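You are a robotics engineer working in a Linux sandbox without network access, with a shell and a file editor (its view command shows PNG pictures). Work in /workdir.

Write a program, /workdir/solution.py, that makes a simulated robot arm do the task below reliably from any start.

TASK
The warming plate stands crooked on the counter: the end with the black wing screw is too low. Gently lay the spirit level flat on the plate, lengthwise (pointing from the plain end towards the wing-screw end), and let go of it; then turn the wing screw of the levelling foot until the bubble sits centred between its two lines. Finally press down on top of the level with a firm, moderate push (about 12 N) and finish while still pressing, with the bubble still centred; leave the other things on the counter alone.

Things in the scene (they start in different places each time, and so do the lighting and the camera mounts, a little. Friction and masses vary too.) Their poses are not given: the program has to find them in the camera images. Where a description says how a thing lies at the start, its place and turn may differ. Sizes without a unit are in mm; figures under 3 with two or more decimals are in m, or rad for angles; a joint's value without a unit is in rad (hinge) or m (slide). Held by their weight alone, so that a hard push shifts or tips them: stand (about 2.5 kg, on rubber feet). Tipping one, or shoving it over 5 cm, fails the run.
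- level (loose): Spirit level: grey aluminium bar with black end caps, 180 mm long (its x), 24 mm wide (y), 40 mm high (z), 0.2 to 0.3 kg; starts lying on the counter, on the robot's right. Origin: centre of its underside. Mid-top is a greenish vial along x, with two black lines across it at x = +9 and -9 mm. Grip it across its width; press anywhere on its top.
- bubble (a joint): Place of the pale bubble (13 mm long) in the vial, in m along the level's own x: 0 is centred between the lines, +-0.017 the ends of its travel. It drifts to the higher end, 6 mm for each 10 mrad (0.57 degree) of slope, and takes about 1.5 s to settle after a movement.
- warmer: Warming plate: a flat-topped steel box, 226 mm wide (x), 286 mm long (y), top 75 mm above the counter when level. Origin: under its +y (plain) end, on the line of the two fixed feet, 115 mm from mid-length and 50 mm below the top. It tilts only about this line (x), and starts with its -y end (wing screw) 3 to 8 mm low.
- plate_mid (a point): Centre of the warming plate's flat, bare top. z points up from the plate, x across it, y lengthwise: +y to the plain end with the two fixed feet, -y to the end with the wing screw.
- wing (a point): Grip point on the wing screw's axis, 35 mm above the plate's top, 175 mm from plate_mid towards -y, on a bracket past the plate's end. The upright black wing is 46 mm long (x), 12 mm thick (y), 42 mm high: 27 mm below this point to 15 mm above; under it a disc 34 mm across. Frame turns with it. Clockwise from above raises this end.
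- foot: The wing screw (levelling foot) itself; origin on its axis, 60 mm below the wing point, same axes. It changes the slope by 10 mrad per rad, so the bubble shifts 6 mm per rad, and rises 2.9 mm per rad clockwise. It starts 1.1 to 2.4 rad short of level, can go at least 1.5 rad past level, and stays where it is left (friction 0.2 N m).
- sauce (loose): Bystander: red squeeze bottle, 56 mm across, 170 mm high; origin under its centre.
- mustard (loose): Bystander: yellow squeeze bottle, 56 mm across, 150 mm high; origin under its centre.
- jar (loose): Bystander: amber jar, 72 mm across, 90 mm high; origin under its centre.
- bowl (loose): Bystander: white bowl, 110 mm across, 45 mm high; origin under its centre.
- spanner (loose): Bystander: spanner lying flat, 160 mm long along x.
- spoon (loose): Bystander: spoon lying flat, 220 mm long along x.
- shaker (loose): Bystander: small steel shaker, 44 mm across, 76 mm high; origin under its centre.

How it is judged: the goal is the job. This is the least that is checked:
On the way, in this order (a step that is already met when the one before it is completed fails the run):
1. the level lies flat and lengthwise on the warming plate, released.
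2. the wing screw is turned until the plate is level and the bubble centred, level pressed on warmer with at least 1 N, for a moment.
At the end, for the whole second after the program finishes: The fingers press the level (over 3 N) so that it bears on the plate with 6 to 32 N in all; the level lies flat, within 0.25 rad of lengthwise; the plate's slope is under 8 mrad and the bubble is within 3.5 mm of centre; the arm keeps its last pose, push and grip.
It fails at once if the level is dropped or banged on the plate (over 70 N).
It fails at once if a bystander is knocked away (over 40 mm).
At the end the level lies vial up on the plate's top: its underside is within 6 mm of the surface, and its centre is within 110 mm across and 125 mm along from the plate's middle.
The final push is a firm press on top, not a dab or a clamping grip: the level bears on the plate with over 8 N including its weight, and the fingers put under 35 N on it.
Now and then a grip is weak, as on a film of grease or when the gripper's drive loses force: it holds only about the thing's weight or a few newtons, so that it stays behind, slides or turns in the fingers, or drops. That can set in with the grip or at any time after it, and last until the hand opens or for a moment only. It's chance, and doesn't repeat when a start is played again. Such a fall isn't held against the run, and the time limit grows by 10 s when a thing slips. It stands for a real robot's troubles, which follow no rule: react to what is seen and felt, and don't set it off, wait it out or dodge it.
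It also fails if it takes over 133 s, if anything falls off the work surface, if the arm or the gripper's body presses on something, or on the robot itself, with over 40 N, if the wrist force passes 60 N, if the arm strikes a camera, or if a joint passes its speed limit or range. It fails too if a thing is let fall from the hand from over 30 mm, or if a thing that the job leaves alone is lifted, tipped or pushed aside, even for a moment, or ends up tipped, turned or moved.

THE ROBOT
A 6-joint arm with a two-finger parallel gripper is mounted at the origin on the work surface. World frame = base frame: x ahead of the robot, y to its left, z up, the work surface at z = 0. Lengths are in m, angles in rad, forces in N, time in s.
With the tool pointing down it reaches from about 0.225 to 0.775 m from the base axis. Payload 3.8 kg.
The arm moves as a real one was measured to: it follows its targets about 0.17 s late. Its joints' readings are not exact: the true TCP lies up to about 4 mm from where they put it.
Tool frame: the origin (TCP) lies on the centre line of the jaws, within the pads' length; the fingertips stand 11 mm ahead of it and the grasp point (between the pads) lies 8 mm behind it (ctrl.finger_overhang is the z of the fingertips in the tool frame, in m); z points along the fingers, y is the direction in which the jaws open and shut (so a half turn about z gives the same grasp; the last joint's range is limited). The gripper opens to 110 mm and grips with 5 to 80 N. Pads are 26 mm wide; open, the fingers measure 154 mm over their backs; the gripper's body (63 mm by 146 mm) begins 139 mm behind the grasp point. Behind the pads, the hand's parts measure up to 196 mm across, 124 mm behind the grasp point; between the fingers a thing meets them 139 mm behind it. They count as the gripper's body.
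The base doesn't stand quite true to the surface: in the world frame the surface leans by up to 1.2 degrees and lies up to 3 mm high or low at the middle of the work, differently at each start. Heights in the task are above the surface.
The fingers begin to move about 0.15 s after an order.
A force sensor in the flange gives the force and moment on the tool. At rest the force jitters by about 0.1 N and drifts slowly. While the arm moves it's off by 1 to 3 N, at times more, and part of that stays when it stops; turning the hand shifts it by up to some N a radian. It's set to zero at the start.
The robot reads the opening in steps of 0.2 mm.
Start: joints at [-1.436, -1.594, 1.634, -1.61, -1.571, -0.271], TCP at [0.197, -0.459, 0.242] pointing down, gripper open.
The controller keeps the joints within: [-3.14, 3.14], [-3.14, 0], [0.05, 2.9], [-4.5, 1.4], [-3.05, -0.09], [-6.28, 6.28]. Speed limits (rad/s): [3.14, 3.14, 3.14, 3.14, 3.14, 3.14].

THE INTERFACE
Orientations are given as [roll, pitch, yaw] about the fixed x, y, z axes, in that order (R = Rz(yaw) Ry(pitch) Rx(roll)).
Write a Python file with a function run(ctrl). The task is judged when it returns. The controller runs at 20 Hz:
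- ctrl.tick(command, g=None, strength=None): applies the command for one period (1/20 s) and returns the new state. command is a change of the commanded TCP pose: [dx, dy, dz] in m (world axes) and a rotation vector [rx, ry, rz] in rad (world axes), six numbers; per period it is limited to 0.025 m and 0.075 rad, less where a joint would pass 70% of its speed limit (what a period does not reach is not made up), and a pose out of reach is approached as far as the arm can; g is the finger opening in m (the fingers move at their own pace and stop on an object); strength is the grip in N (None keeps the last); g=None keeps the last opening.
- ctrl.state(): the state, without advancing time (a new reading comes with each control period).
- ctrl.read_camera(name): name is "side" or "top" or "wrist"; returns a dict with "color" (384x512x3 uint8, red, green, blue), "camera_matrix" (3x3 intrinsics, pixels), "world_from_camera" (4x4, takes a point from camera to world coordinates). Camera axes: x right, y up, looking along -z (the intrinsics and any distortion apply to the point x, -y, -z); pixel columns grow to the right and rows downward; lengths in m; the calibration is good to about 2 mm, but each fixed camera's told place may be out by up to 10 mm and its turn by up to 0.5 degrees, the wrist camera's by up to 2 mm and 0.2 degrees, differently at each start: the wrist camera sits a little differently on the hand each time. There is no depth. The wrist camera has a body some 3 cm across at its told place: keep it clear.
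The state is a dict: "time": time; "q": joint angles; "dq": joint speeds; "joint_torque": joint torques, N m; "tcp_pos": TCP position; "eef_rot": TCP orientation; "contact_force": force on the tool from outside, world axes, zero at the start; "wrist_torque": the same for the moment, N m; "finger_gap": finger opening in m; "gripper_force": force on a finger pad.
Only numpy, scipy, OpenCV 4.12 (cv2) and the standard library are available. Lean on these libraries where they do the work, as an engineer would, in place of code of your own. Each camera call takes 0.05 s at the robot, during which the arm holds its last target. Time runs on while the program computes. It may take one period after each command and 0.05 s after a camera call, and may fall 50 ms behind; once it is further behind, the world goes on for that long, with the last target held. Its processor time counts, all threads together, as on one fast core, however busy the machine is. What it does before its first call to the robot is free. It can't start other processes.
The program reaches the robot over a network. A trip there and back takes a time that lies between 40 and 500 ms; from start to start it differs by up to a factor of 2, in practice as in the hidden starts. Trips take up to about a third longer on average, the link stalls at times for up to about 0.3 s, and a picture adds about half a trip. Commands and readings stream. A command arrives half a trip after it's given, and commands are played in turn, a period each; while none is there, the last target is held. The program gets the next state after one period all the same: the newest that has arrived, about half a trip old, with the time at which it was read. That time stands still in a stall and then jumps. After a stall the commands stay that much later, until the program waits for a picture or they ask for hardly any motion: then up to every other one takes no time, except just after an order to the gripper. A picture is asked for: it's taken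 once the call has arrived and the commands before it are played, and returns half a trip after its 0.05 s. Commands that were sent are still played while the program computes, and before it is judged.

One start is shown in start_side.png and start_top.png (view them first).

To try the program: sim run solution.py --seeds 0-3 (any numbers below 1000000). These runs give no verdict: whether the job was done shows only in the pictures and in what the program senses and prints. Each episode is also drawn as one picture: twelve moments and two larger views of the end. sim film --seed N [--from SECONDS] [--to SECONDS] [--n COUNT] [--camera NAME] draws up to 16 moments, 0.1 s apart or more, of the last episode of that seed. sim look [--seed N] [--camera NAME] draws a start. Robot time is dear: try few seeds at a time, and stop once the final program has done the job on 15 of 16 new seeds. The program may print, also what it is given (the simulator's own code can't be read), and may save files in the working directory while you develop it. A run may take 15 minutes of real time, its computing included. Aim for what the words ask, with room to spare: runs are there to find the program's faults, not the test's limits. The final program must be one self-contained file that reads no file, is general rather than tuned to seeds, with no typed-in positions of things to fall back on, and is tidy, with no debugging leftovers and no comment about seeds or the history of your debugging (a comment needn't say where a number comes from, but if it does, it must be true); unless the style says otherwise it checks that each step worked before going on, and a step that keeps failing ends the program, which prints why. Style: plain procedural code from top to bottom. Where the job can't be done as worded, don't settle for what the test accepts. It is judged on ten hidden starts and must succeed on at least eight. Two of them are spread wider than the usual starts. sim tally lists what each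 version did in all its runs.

View /workdir/start_side.png

View /workdir/start_top.png

```bash
cd /workdir; ls -la; sim --help; sim run --help; sim look --help; sim film --help; nproc; python3 -V
```

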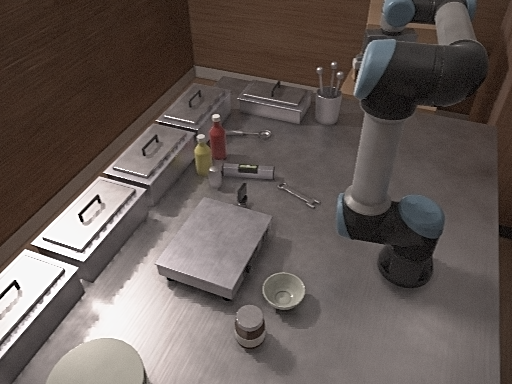

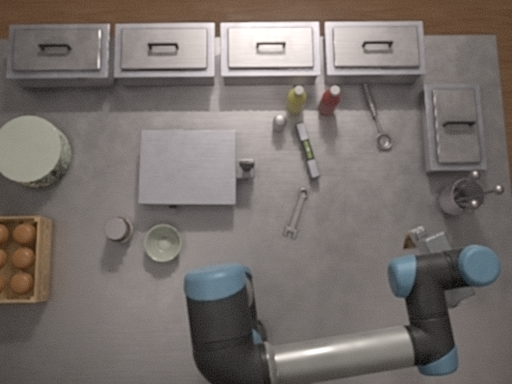

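```text
total 560
drwxr-xr-x  3 agent agent   4096 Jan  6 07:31 .
drwxr-xr-x 23 root  root    4096 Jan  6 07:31 ..
drwxr-xr-x  2 agent agent   4096 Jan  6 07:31 pics
-rw-r--r--  1 agent agent 297417 Jan  1  1970 start_side.png
-rw-r--r--  1 agent agent 261582 Jan  1  1970 start_top.png
usage: sim [-h] {run,look,film,tally} ...

positional arguments:
  {run,look,film,tally}

options:
  -h, --help            show this help message and exit
usage: sim run [-h] [--seeds SEEDS] [--film] program

positional arguments:
  program

options:
  -h, --help     show this help message and exit
  --seeds SEEDS
  --film
usage: sim look [-h] [--seed SEED] [--camera CAMERA]

options:
  -h, --help       show this help message and exit
  --seed SEED
  --camera CAMERA
usage: sim film [-h] [--seed SEED] [--from START] [--to STOP] [--n N]
                [--camera CAMERA]

options:
  -h, --help       show this help message and exit
  --seed SEED
  --from START
  --to STOP
  --n N
  --camera CAMERA
4
Python 3.13.15
```

```bash
cd /workdir; for s in 0 1 2 3 4 5; do sim look --seed $s --camera top; done; sim look --seed 0 --camera wrist; sim look --seed 0; ls pics; sim tally
```

```text
picture: /workdir/pics/look_1.png
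picture: /workdir/pics/look_2.png
picture: /workdir/pics/look_3.png
picture: /workdir/pics/look_4.png
picture: /workdir/pics/look_5.png
picture: /workdir/pics/look_6.png
picture: /workdir/pics/look_7.png
picture: /workdir/pics/look_8.png
look_1.png
look_2.png
look_3.png
look_4.png
look_5.png
look_6.png
look_7.png
look_8.png
no runs yet
```

```bash
cd /workdir; python3 -c "
import cv2,numpy as np
im=[cv2.imread(f'pics/look_{i}.png') for i in range(1,9)]
print([i.shape for i in im])
im=[cv2.resize(i,(512,384)) for i in im]
cv2.imwrite('m.png',np.vstack([np.hstack(im[0:3]),np.hstack(im[3:6]),np.hstack(im[6:8]+[im[0]*0])]))"
```

View /workdir/m.png

```text
[(384, 512, 3), (384, 512, 3), (384, 512, 3), (384, 512, 3), (384, 512, 3), (384, 512, 3), (384, 512, 3), (384, 512, 3)]
```

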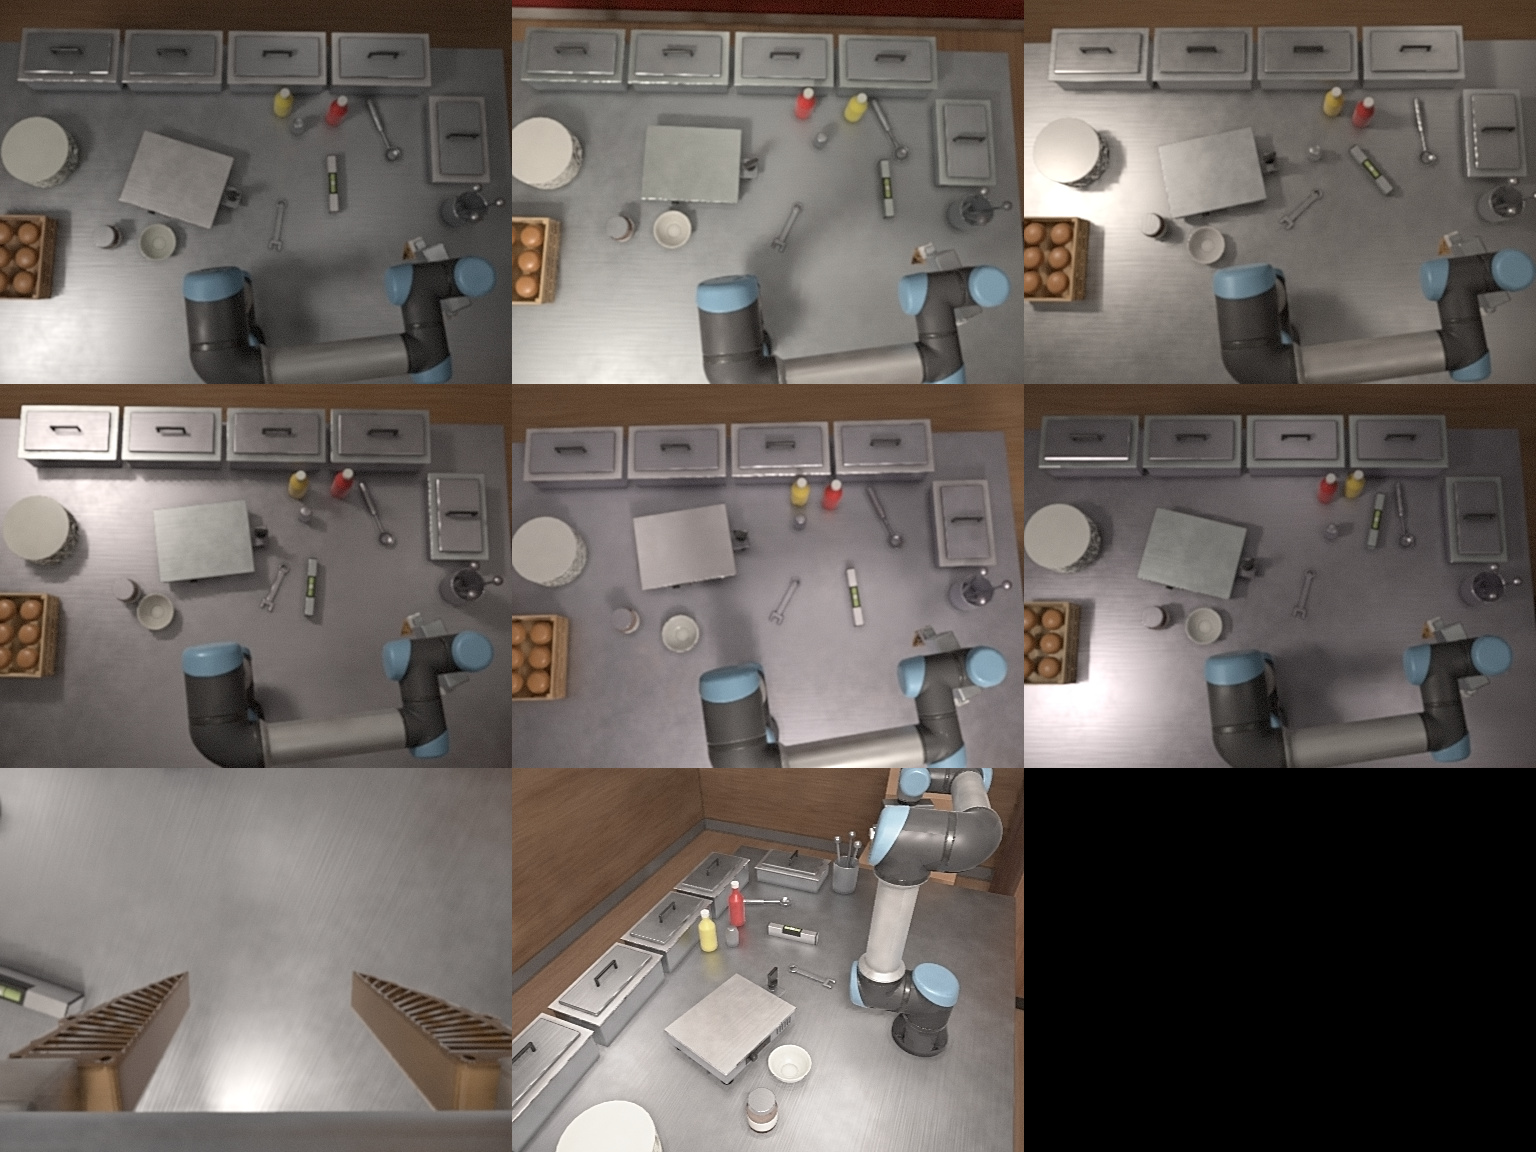

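```bash
cd /workdir; mkdir -p data; cat > probe0.py <<'E'
import numpy as np, pickle, time
np.set_printoptions(precision=4,suppress=True)
def run(ctrl):
    s=ctrl.state(); print(s); print(ctrl.finger_overhang, [a for a in dir(ctrl) if not a.startswith('_')])
    d={}
    for n in ['top','side','wrist']:
        c=ctrl.read_camera(n); d[n]=c
        print(n,{k:v for k,v in c.items() if k!='color'}, ctrl.state()['time'])
    d['s']=s
    pickle.dump(d,open('data/p0_%d.pkl'%int(time.time()*1000),'wb'))
E
sim run probe0.py --seeds 0; ls data
```

```text
seed 0: ran (3.18 s)
  peaks (forces smoothed over 0.04 s; joint_speed as a share of its limit): {'wrist_N': 0.04, 'joint_speed': 0.0}
  printed:
    {'time': 0.0, 'q': array([-1.4363, -1.5943,  1.6338, -1.6103, -1.5708, -0.2713]), 'dq': array([ 0.0005, -0.0005, -0.0022, -0.0006, -0.002 ,  0.0002]), 'joint_torque': array([ -0.1967, -23.1029, -24.6094,  -2.8517,  -0.0051,   0.002 ]), 'tcp_pos': array([ 0.1974, -0.4594,  0.2421]), 'eef_rot': array([ 3.1416, -0.    ,  1.9766]), 'contact_force': array([0., 0., 0.]), 'wrist_torque': array([-0.0001, -0.0011,  0.0006]), 'gripper_force': 0.0, 'finger_gap': 0.1105}
    0.011 ['IKError', 'finger_overhang', 'read_camera', 'state', 'tick']
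    top {'camera_matrix': array([[517.9365,   0.    , 253.7837],
           [  0.    , 517.9365, 186.6474],
           [  0.    ,   0.    ,   1.    ]]), 'world_from_camera': array([[ 0.0081,  0.984 , -0.1782,  0.1838],
           [-0.9999,  0.0061, -0.0114, -0.0556],
           [-0.0101,  0.1783,  0.9839,  1.6033],
           [ 0.    ,  0.    ,  0.    ,  1.    ]])} 0.4333
    side {'camera_matrix': array([[450.6073,   0.    , 259.1451],
           [  0.    , 450.6073, 192.4666],
           [  0.    ,   0.    ,   1.    ]]), 'world_from_camera': array([[-0.9243,  0.2535, -0.2855,  0.07  ],
           [-0.3817, -0.6238,  0.682 ,  0.8896],
           [-0.0053,  0.7393,  0.6733,  1.0002],
           [ 0.    ,  0.    ,  0.    ,  1.    ]])} 1.0667
    wrist {'camera_matrix': array([[337.7814,   0.    , 254.6396],
           [  0.    , 337.7814, 188.6943],
           [  0.    ,   0.    ,   1.    ]]), 'world_from_camera': array([[-0.9191,  0.3857,  0.0809,  0.2337],
           [-0.3941, -0.8997, -0.1875, -0.5164],
           [ 0.0005, -0.2042,  0.9789,  0.4532],
           [ 0.    ,  0.    ,  0.    ,  1.    ]])} 1.6833
1 run
p0_1799220732138.pkl
```

```bash
cd /workdir; for s in $(seq 6 29); do sim look --seed $s --camera top; done >/dev/null; python3 -c "
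import cv2,numpy as np,pickle,glob
im=[cv2.resize(cv2.imread(f'pics/look_{i}.png')[70:270,90:440],None,fx=1.2,fy=1.2) for i in range(9,33)]
cv2.imwrite('m.png',np.vstack([np.hstack(im[i:i+4]) for i in range(0,24,4)]))
d=pickle.load(open(glob.glob('data/p0*')[0],'rb'))
c=d['top'];K=c['camera_matrix'];T=c['world_from_camera']
def bp(u,v,z):
    r=T[:3,:3]@[(u-K[0,2])/K[0,0],-(v-K[1,2])/K[1,1],-1];return T[:3,3]+r*(z-T[2,3])/r[2]
print(bp(333,183,.04),bp(177,178,.072),bp(232,194,.12),bp(145,131,.072),bp(234,155,.072),bp(212,226,.072),bp(121,201,.072))
cv2.imwrite('a.png',cv2.resize(c['color'][70:270,90:440,::-1],None,fx=4,fy=4,interpolation=cv2.INTER_CUBIC))
"
```

View /workdir/m.png

View /workdir/a.png

```text
[ 0.47990101 -0.28038062  0.04      ] [0.4863097  0.19408724 0.072     ] [0.430435   0.02463362 0.12      ] [0.63282872 0.29760068 0.072     ] [0.55861101 0.02301869 0.072     ] [0.3418218  0.08508907 0.072     ] [0.41502569 0.35978942 0.072     ]
```

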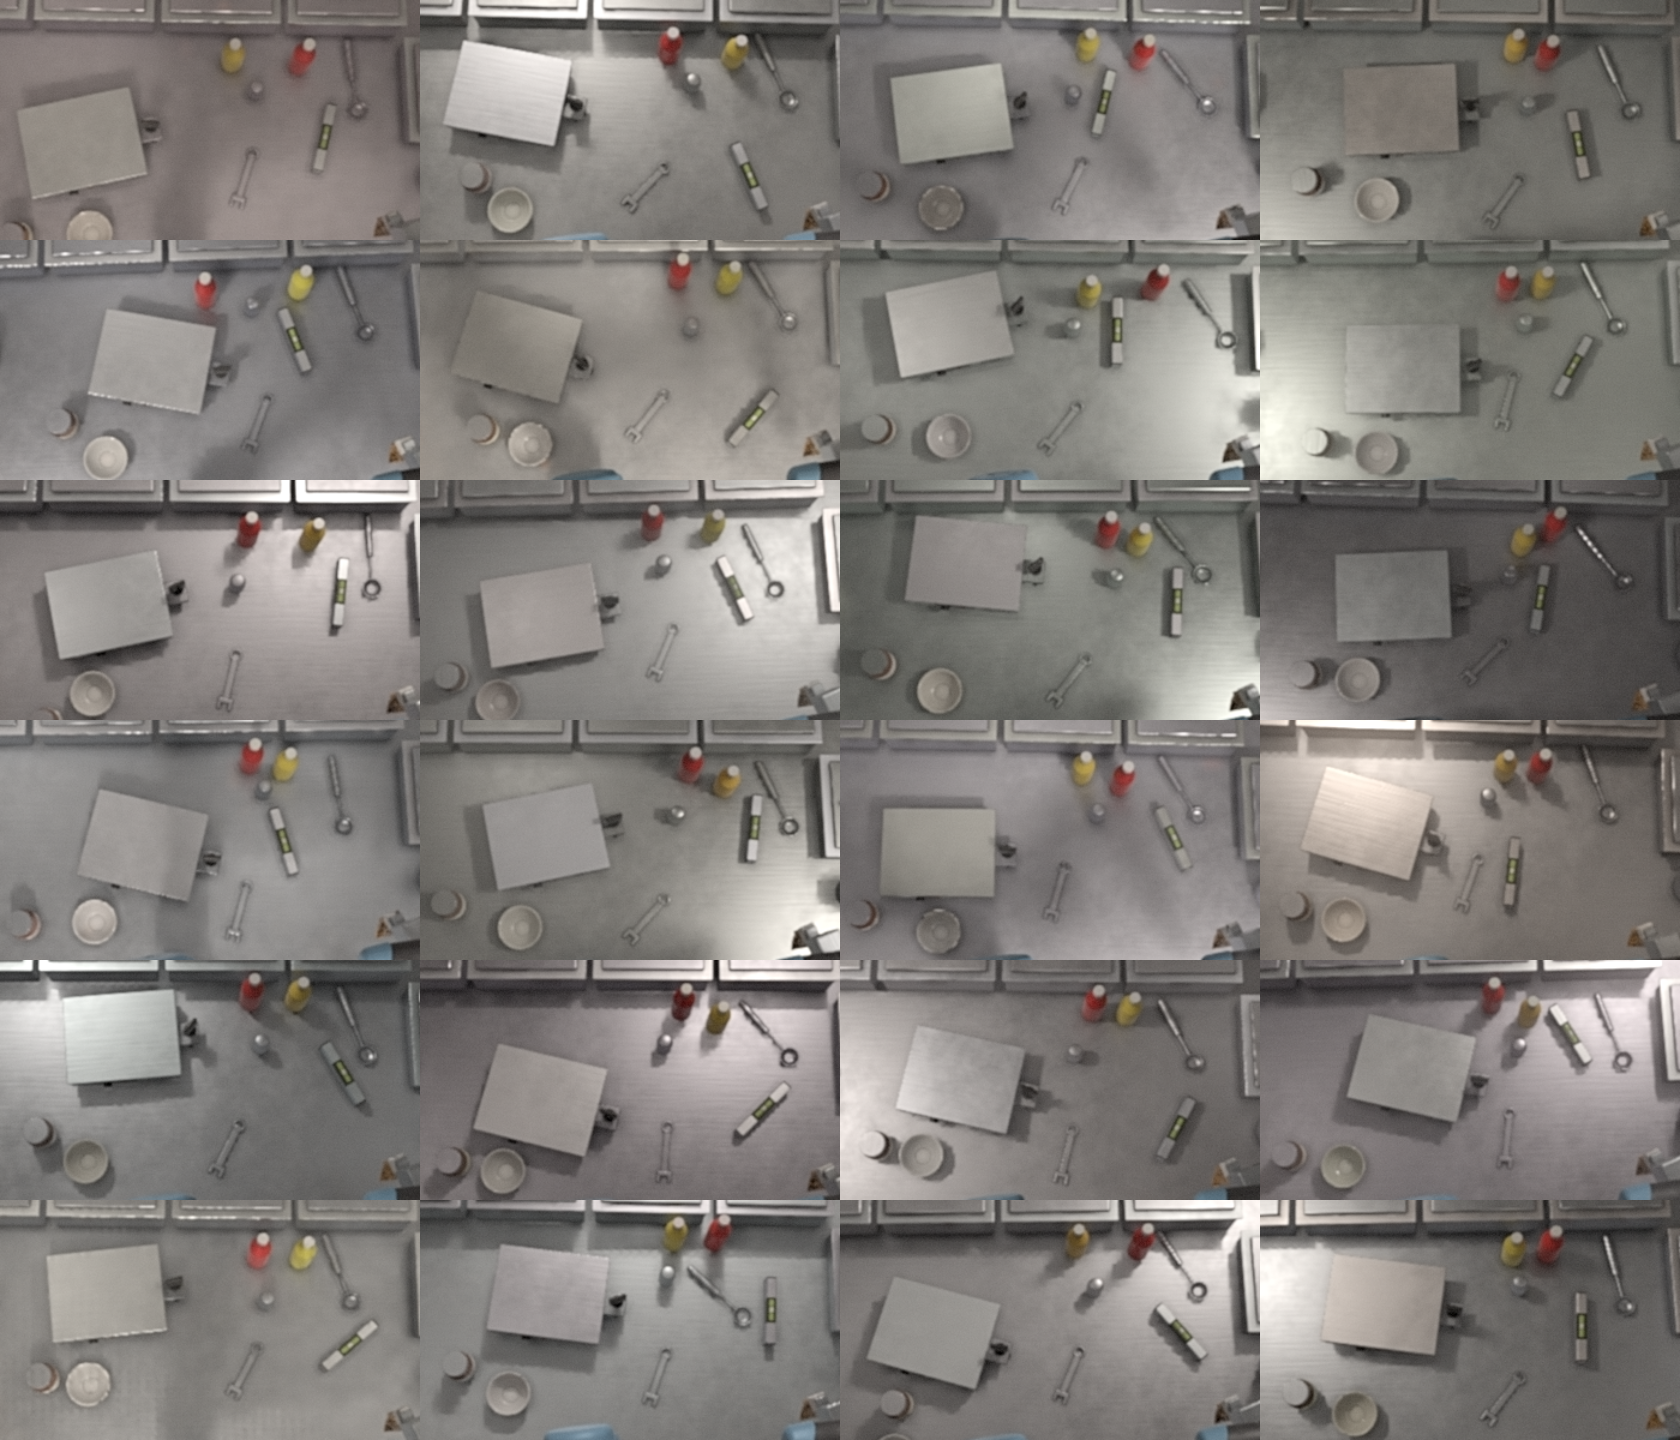

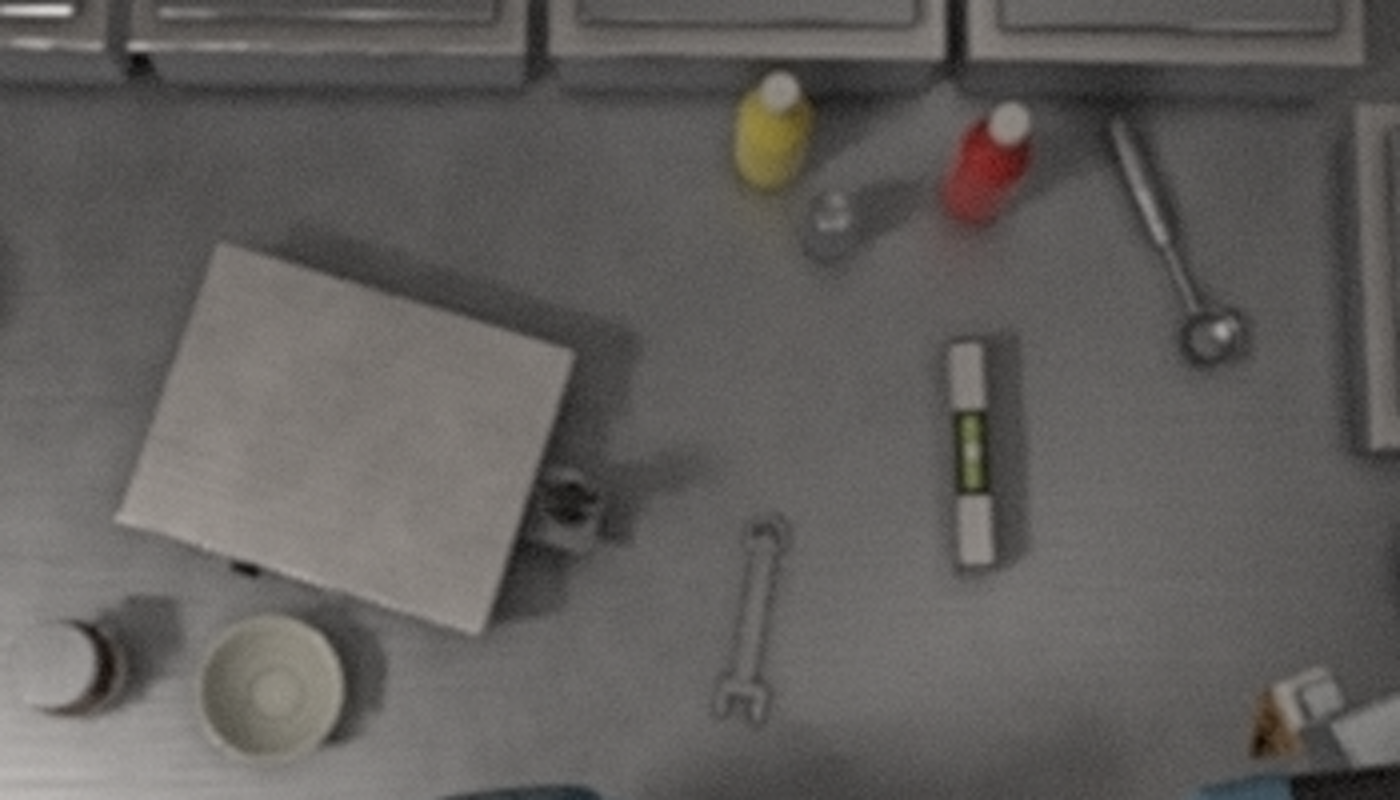

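```bash
cd /workdir; cat > probe1.py <<'E'
import numpy as np, pickle, time
from scipy.spatial.transform import Rotation as Ro
np.set_printoptions(precision=4,suppress=True)
def run(ctrl):
    s=ctrl.state(); cmd=np.r_[s['tcp_pos'],s['eef_rot'][2]]; log=[]; pics=[]
    def tick(d,g=None,st=None):
        s=ctrl.tick([d[0],d[1],d[2],0,0,d[3]],g,st); cmd[:]+=d; log.append((cmd.copy(),s)); return s
    def move(t,v=0.25,g=None):
        d=np.array(t)-cmd; n=int(max(np.linalg.norm(d[:3])/v,abs(d[3])/0.85,0.4)*20)+1
        u=np.linspace(0,1,n+1); u=u*u*(3-2*u)
        for k in np.diff(u): tick(d*k,g)
    def wait(t,g=None):
        for i in range(int(t*20)): tick(np.zeros(4),g)
    def pic(n):
        wait(0.4); c=ctrl.read_camera('wrist'); s=ctrl.state(); pics.append((n,c,s,cmd.copy())); print(n,s['time'],s['tcp_pos']-cmd[:3],s['contact_force'])
    move([0.47,-0.28,0.22,np.pi]); pic('lv hi')
    move([0.44,-0.28,0.10,np.pi]); pic('lv lo')
    move([0.48,-0.28,0.07,np.pi+.04],g=0.05); pic('lv lo2')
    move([0.48,-0.28,0.22,np.pi],g=0.11)
    move([0.47,0.16,0.27,np.pi/2-0.27]); pic('plate')
    move([0.44,0.06,0.16,np.pi/2-0.27]); pic('wing a')
    move([0.43,0.025,0.16,np.pi/2-0.27]); pic('wing b')
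    move([0.43,0.025,0.16,np.pi]); pic('wing c')
    move([0.43,0.025,0.16,1.5*np.pi-.27]); pic('wing d')
    move([0.486,0.194,0.16,1.5*np.pi-.27],g=0); move([0.486,0.194,0.10,1.5*np.pi-.27]); pic('closed')
    f0=ctrl.state()['contact_force'][2]
    for i in range(200):
        s=tick(np.array([0,0,-0.00015,0]))
        if s['contact_force'][2]-f0>3: break
    wait(1.5); pic('touch')
    move(cmd+[0,0,0.03,0])
    pickle.dump((log,pics),open('data/p1.pkl','wb'))
E
sim run probe1.py --seeds 0; python3 -c "
import cv2,numpy as np,pickle
from scipy.spatial.transform import Rotation as Ro
np.set_printoptions(precision=4,suppress=True,linewidth=150)
log,pics=pickle.load(open('data/p1.pkl','rb'))
im=[p[1]['color'][:,:,::-1] for p in pics]
cv2.imwrite('m.png',np.vstack([np.hstack(im[i:i+3]) for i in range(0,9,3)]))
for n,c,s,cmd in pics:
  R=Ro.from_euler('xyz',s['eef_rot']).as_matrix();T=c['world_from_camera'];print(n,R.T@(T[:3,3]-s['tcp_pos']),Ro.from_matrix(R.T@T[:3,:3]).as_euler('xyz'))
for c,s in log[-100::2]: print(round(s['time'],2),round(c[2],4),s['tcp_pos'],s['contact_force'],s['finger_gap'],s['gripper_force'])
"
```

View /workdir/m.png

```text
seed 0: ran (29.17 s)
  peaks (forces smoothed over 0.04 s; joint_speed as a share of its limit): {'wrist_N': 17.93, 'joint_speed': 0.58}
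  printed:
    lv hi 2.2417 [ 0. -0.  0.] [-7.1743 -2.8241 -0.2163]
    lv lo 3.7667 [ 0. -0.  0.] [-7.2038 -2.6228  0.1487]
    lv lo2 5.2417 [-0. -0.  0.] [-7.6677 -3.0505 -0.0006]
    plate 9.075 [ 0. -0.  0.] [ 3.7893 -2.5073 -0.099 ]
    wing a 10.7583 [0. 0. 0.] [ 3.7287 -2.0082  0.2061]
    wing b 12.2417 [ 0. -0.  0.] [ 4.2163 -1.7513 -0.4853]
    wing c 15.475 [ 0. -0. -0.] [-6.8708 -2.6027 -0.2867]
    wing d 18.0583 [ 0. -0.  0.] [ -6.5475 -10.7476  -0.8488]
    closed 20.3 [-0. -0.  0.] [ -6.5132 -10.7863   0.6499]
    touch 26.9167 [0.0004 0.0001 0.001 ] [-12.5411 -12.0735  17.0261]
seed 0 drawn, picture: /workdir/pics/film_2_0.png
1 run
lv hi [-0.0666  0.0107 -0.2111] [ 2.9359  0.0004 -1.5694]
lv lo [-0.0668  0.0109 -0.2114] [ 2.9358  0.0003 -1.5701]
lv lo2 [-0.0666  0.0109 -0.2112] [ 2.9359  0.0004 -1.5699]
plate [-0.0668  0.011  -0.2111] [ 2.9359  0.0005 -1.5707]
wing a [-0.0665  0.0109 -0.2113] [ 2.9359  0.0006 -1.57  ]
wing b [-0.0666  0.0109 -0.2111] [ 2.9359  0.0004 -1.57  ]
wing c [-0.0667  0.0109 -0.2111] [ 2.9359  0.0005 -1.5696]
wing d [-0.0667  0.0109 -0.2111] [ 2.9359  0.0004 -1.5694]
closed [-0.0667  0.0109 -0.2113] [ 2.9359  0.0003 -1.5701]
touch [-0.0667  0.0109 -0.2111] [ 2.9359  0.0005 -1.5701]
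21.9 0.0952 [0.486  0.194  0.0969] [ -6.5061 -10.4771   0.3512] 0.0005 0.0
22.0 0.0949 [0.486  0.194  0.0966] [ -6.6684 -10.4613   0.6642] 0.0005 0.0
22.1 0.0946 [0.486  0.194  0.0963] [ -6.5959 -10.6435   0.7464] 0.0005 0.0
22.2 0.0943 [0.486 0.194 0.096] [ -6.3594 -10.5888   0.2914] 0.0005 0.0
22.3 0.094 [0.486  0.194  0.0957] [ -6.5186 -10.3084   0.2502] 0.0005 0.0
22.4 0.0937 [0.486  0.194  0.0954] [ -6.6195 -10.4589   0.337 ] 0.0005 0.0
22.5 0.0934 [0.486  0.194  0.0951] [ -6.3514 -10.4938   0.2543] 0.0005 0.0
22.6 0.0931 [0.486  0.194  0.0948] [ -6.6205 -10.4232   0.3502] 0.0005 0.0
22.7 0.0928 [0.486  0.194  0.0945] [ -6.4687 -10.4882   0.0799] 0.0005 0.0
22.8 0.0925 [0.486  0.194  0.0942] [ -6.3371 -10.4832   0.0741] 0.0005 0.0
22.9 0.0922 [0.486  0.194  0.0939] [ -6.3771 -10.5904   0.2209] 0.0005 0.0
23.0 0.0919 [0.486  0.194  0.0936] [ -6.457  -10.7952   0.2975] 0.0005 0.0
23.1 0.0916 [0.486  0.194  0.0933] [ -6.5029 -10.5212   0.2812] 0.0005 0.0
23.2 0.0913 [0.486 0.194 0.093] [ -6.7188 -10.6919   0.3478] 0.0005 0.0
23.3 0.091 [0.486  0.194  0.0927] [ -6.4101 -10.6449   0.3976] 0.0005 0.0
23.4 0.0907 [0.486  0.194  0.0924] [ -6.3921 -10.7383   0.4243] 0.0005 0.0
23.5 0.0904 [0.486  0.194  0.0921] [ -6.2962 -10.5729   0.1995] 0.0005 0.0
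23.6 0.0901 [0.486  0.194  0.0918] [ -6.2564 -10.6021   0.3683] 0.0005 0.0
23.7 0.0898 [0.486  0.194  0.0915] [ -6.6104 -10.9925   0.7036] 0.0005 0.0
23.8 0.0895 [0.486  0.194  0.0912] [ -6.3451 -10.8711   0.3876] 0.0005 0.0
23.9 0.0892 [0.486  0.194  0.0909] [ -6.3461 -10.7275   0.2541] 0.0005 0.0
24.0 0.0889 [0.486  0.194  0.0906] [ -6.8324 -11.0402   0.07  ] 0.0005 0.0
24.1 0.0886 [0.486  0.194  0.0903] [ -6.4362 -10.9894   0.0351] 0.0005 0.0
24.2 0.0883 [0.486 0.194 0.09 ] [ -6.1934 -10.9861   0.214 ] 0.0005 0.0005711185469947644
24.3 0.088 [0.486  0.194  0.0897] [ -6.1423 -11.1647   0.5418] 0.0005 0.24111651844577864
24.4 0.0877 [0.486  0.194  0.0895] [ -6.7376 -11.2356   1.8547] 0.0005 0.9142912924289703
24.5 0.0874 [0.4861 0.194  0.0893] [ -7.5166 -11.5105   3.8666] 0.0005 1.880870613975958
24.6 0.0874 [0.4861 0.194  0.0891] [ -8.1388 -11.1757   6.3128] 0.0005 3.00032794225217
24.7 0.0874 [0.4862 0.194  0.0889] [ -9.4005 -11.37     8.2478] 0.0005 4.1872828628766
24.8 0.0874 [0.4862 0.194  0.0888] [-10.1043 -10.9798  11.1359] 0.0005 5.4237780385847145
24.9 0.0874 [0.4863 0.194  0.0886] [-11.0447 -11.7516  13.5938] 0.0005 6.70433015895469
25.0 0.0874 [0.4863 0.1941 0.0885] [-12.257  -11.8468  15.8415] 0.0005 7.838515908806585
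25.1 0.0874 [0.4864 0.194  0.0884] [-12.5657 -12.3001  16.7374] 0.0005 8.271288161049597
25.19 0.0874 [0.4864 0.194  0.0884] [-12.4247 -11.8439  16.8837] 0.0005 8.394153686349455
25.3 0.0874 [0.4864 0.1941 0.0884] [-12.3984 -12.082   17.029 ] 0.0005 8.439488717194763
25.4 0.0874 [0.4864 0.194  0.0884] [-12.5264 -12.3227  16.995 ] 0.0005 8.451745672209654
25.5 0.0874 [0.4864 0.1941 0.0884] [-12.6553 -11.702   16.9579] 0.0005 8.4555114255636
25.6 0.0874 [0.4864 0.1941 0.0884] [-12.7098 -12.2607  17.1143] 0.0005 8.456666565543856
25.7 0.0874 [0.4864 0.1941 0.0884] [-12.6514 -12.1356  17.3024] 0.0005 8.45686318949447
25.8 0.0874 [0.4864 0.194  0.0884] [-12.906  -12.1254  16.9759] 0.0005 8.456749918768764
25.9 0.0874 [0.4864 0.194  0.0884] [-12.6322 -11.7608  17.2445] 0.0005 8.456852782401256
26.0 0.0874 [0.4864 0.1941 0.0884] [-12.3836 -11.9289  16.9525] 0.0005 8.457004250813043
26.1 0.0874 [0.4864 0.1941 0.0884] [-12.7335 -12.1222  17.3328] 0.0005 8.456800217063574
26.2 0.0874 [0.4864 0.1941 0.0884] [-12.9065 -12.1697  16.9931] 0.0005 8.456893272559682
26.3 0.0874 [0.4864 0.1941 0.0884] [-12.4658 -11.9231  16.7772] 0.0005 8.456841869665368
26.39 0.0874 [0.4864 0.194  0.0884] [-12.5369 -11.7129  17.383 ] 0.0005 8.45694107865711
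27.13 0.0912 [0.4864 0.1941 0.0884] [-12.6148 -12.2274  17.0532] 0.0005 8.457045318755263
27.23 0.0999 [0.4864 0.1941 0.0884] [-12.7795 -11.9191  16.8602] 0.0005 8.456959185859887
27.33 0.1096 [0.4864 0.1941 0.0884] [-12.6892 -11.9431  16.9853] 0.0005 8.456963678363536
27.43 0.1164 [0.4864 0.1941 0.0884] [-12.3974 -11.9737  17.1511] 0.0005 8.45693122522789
```

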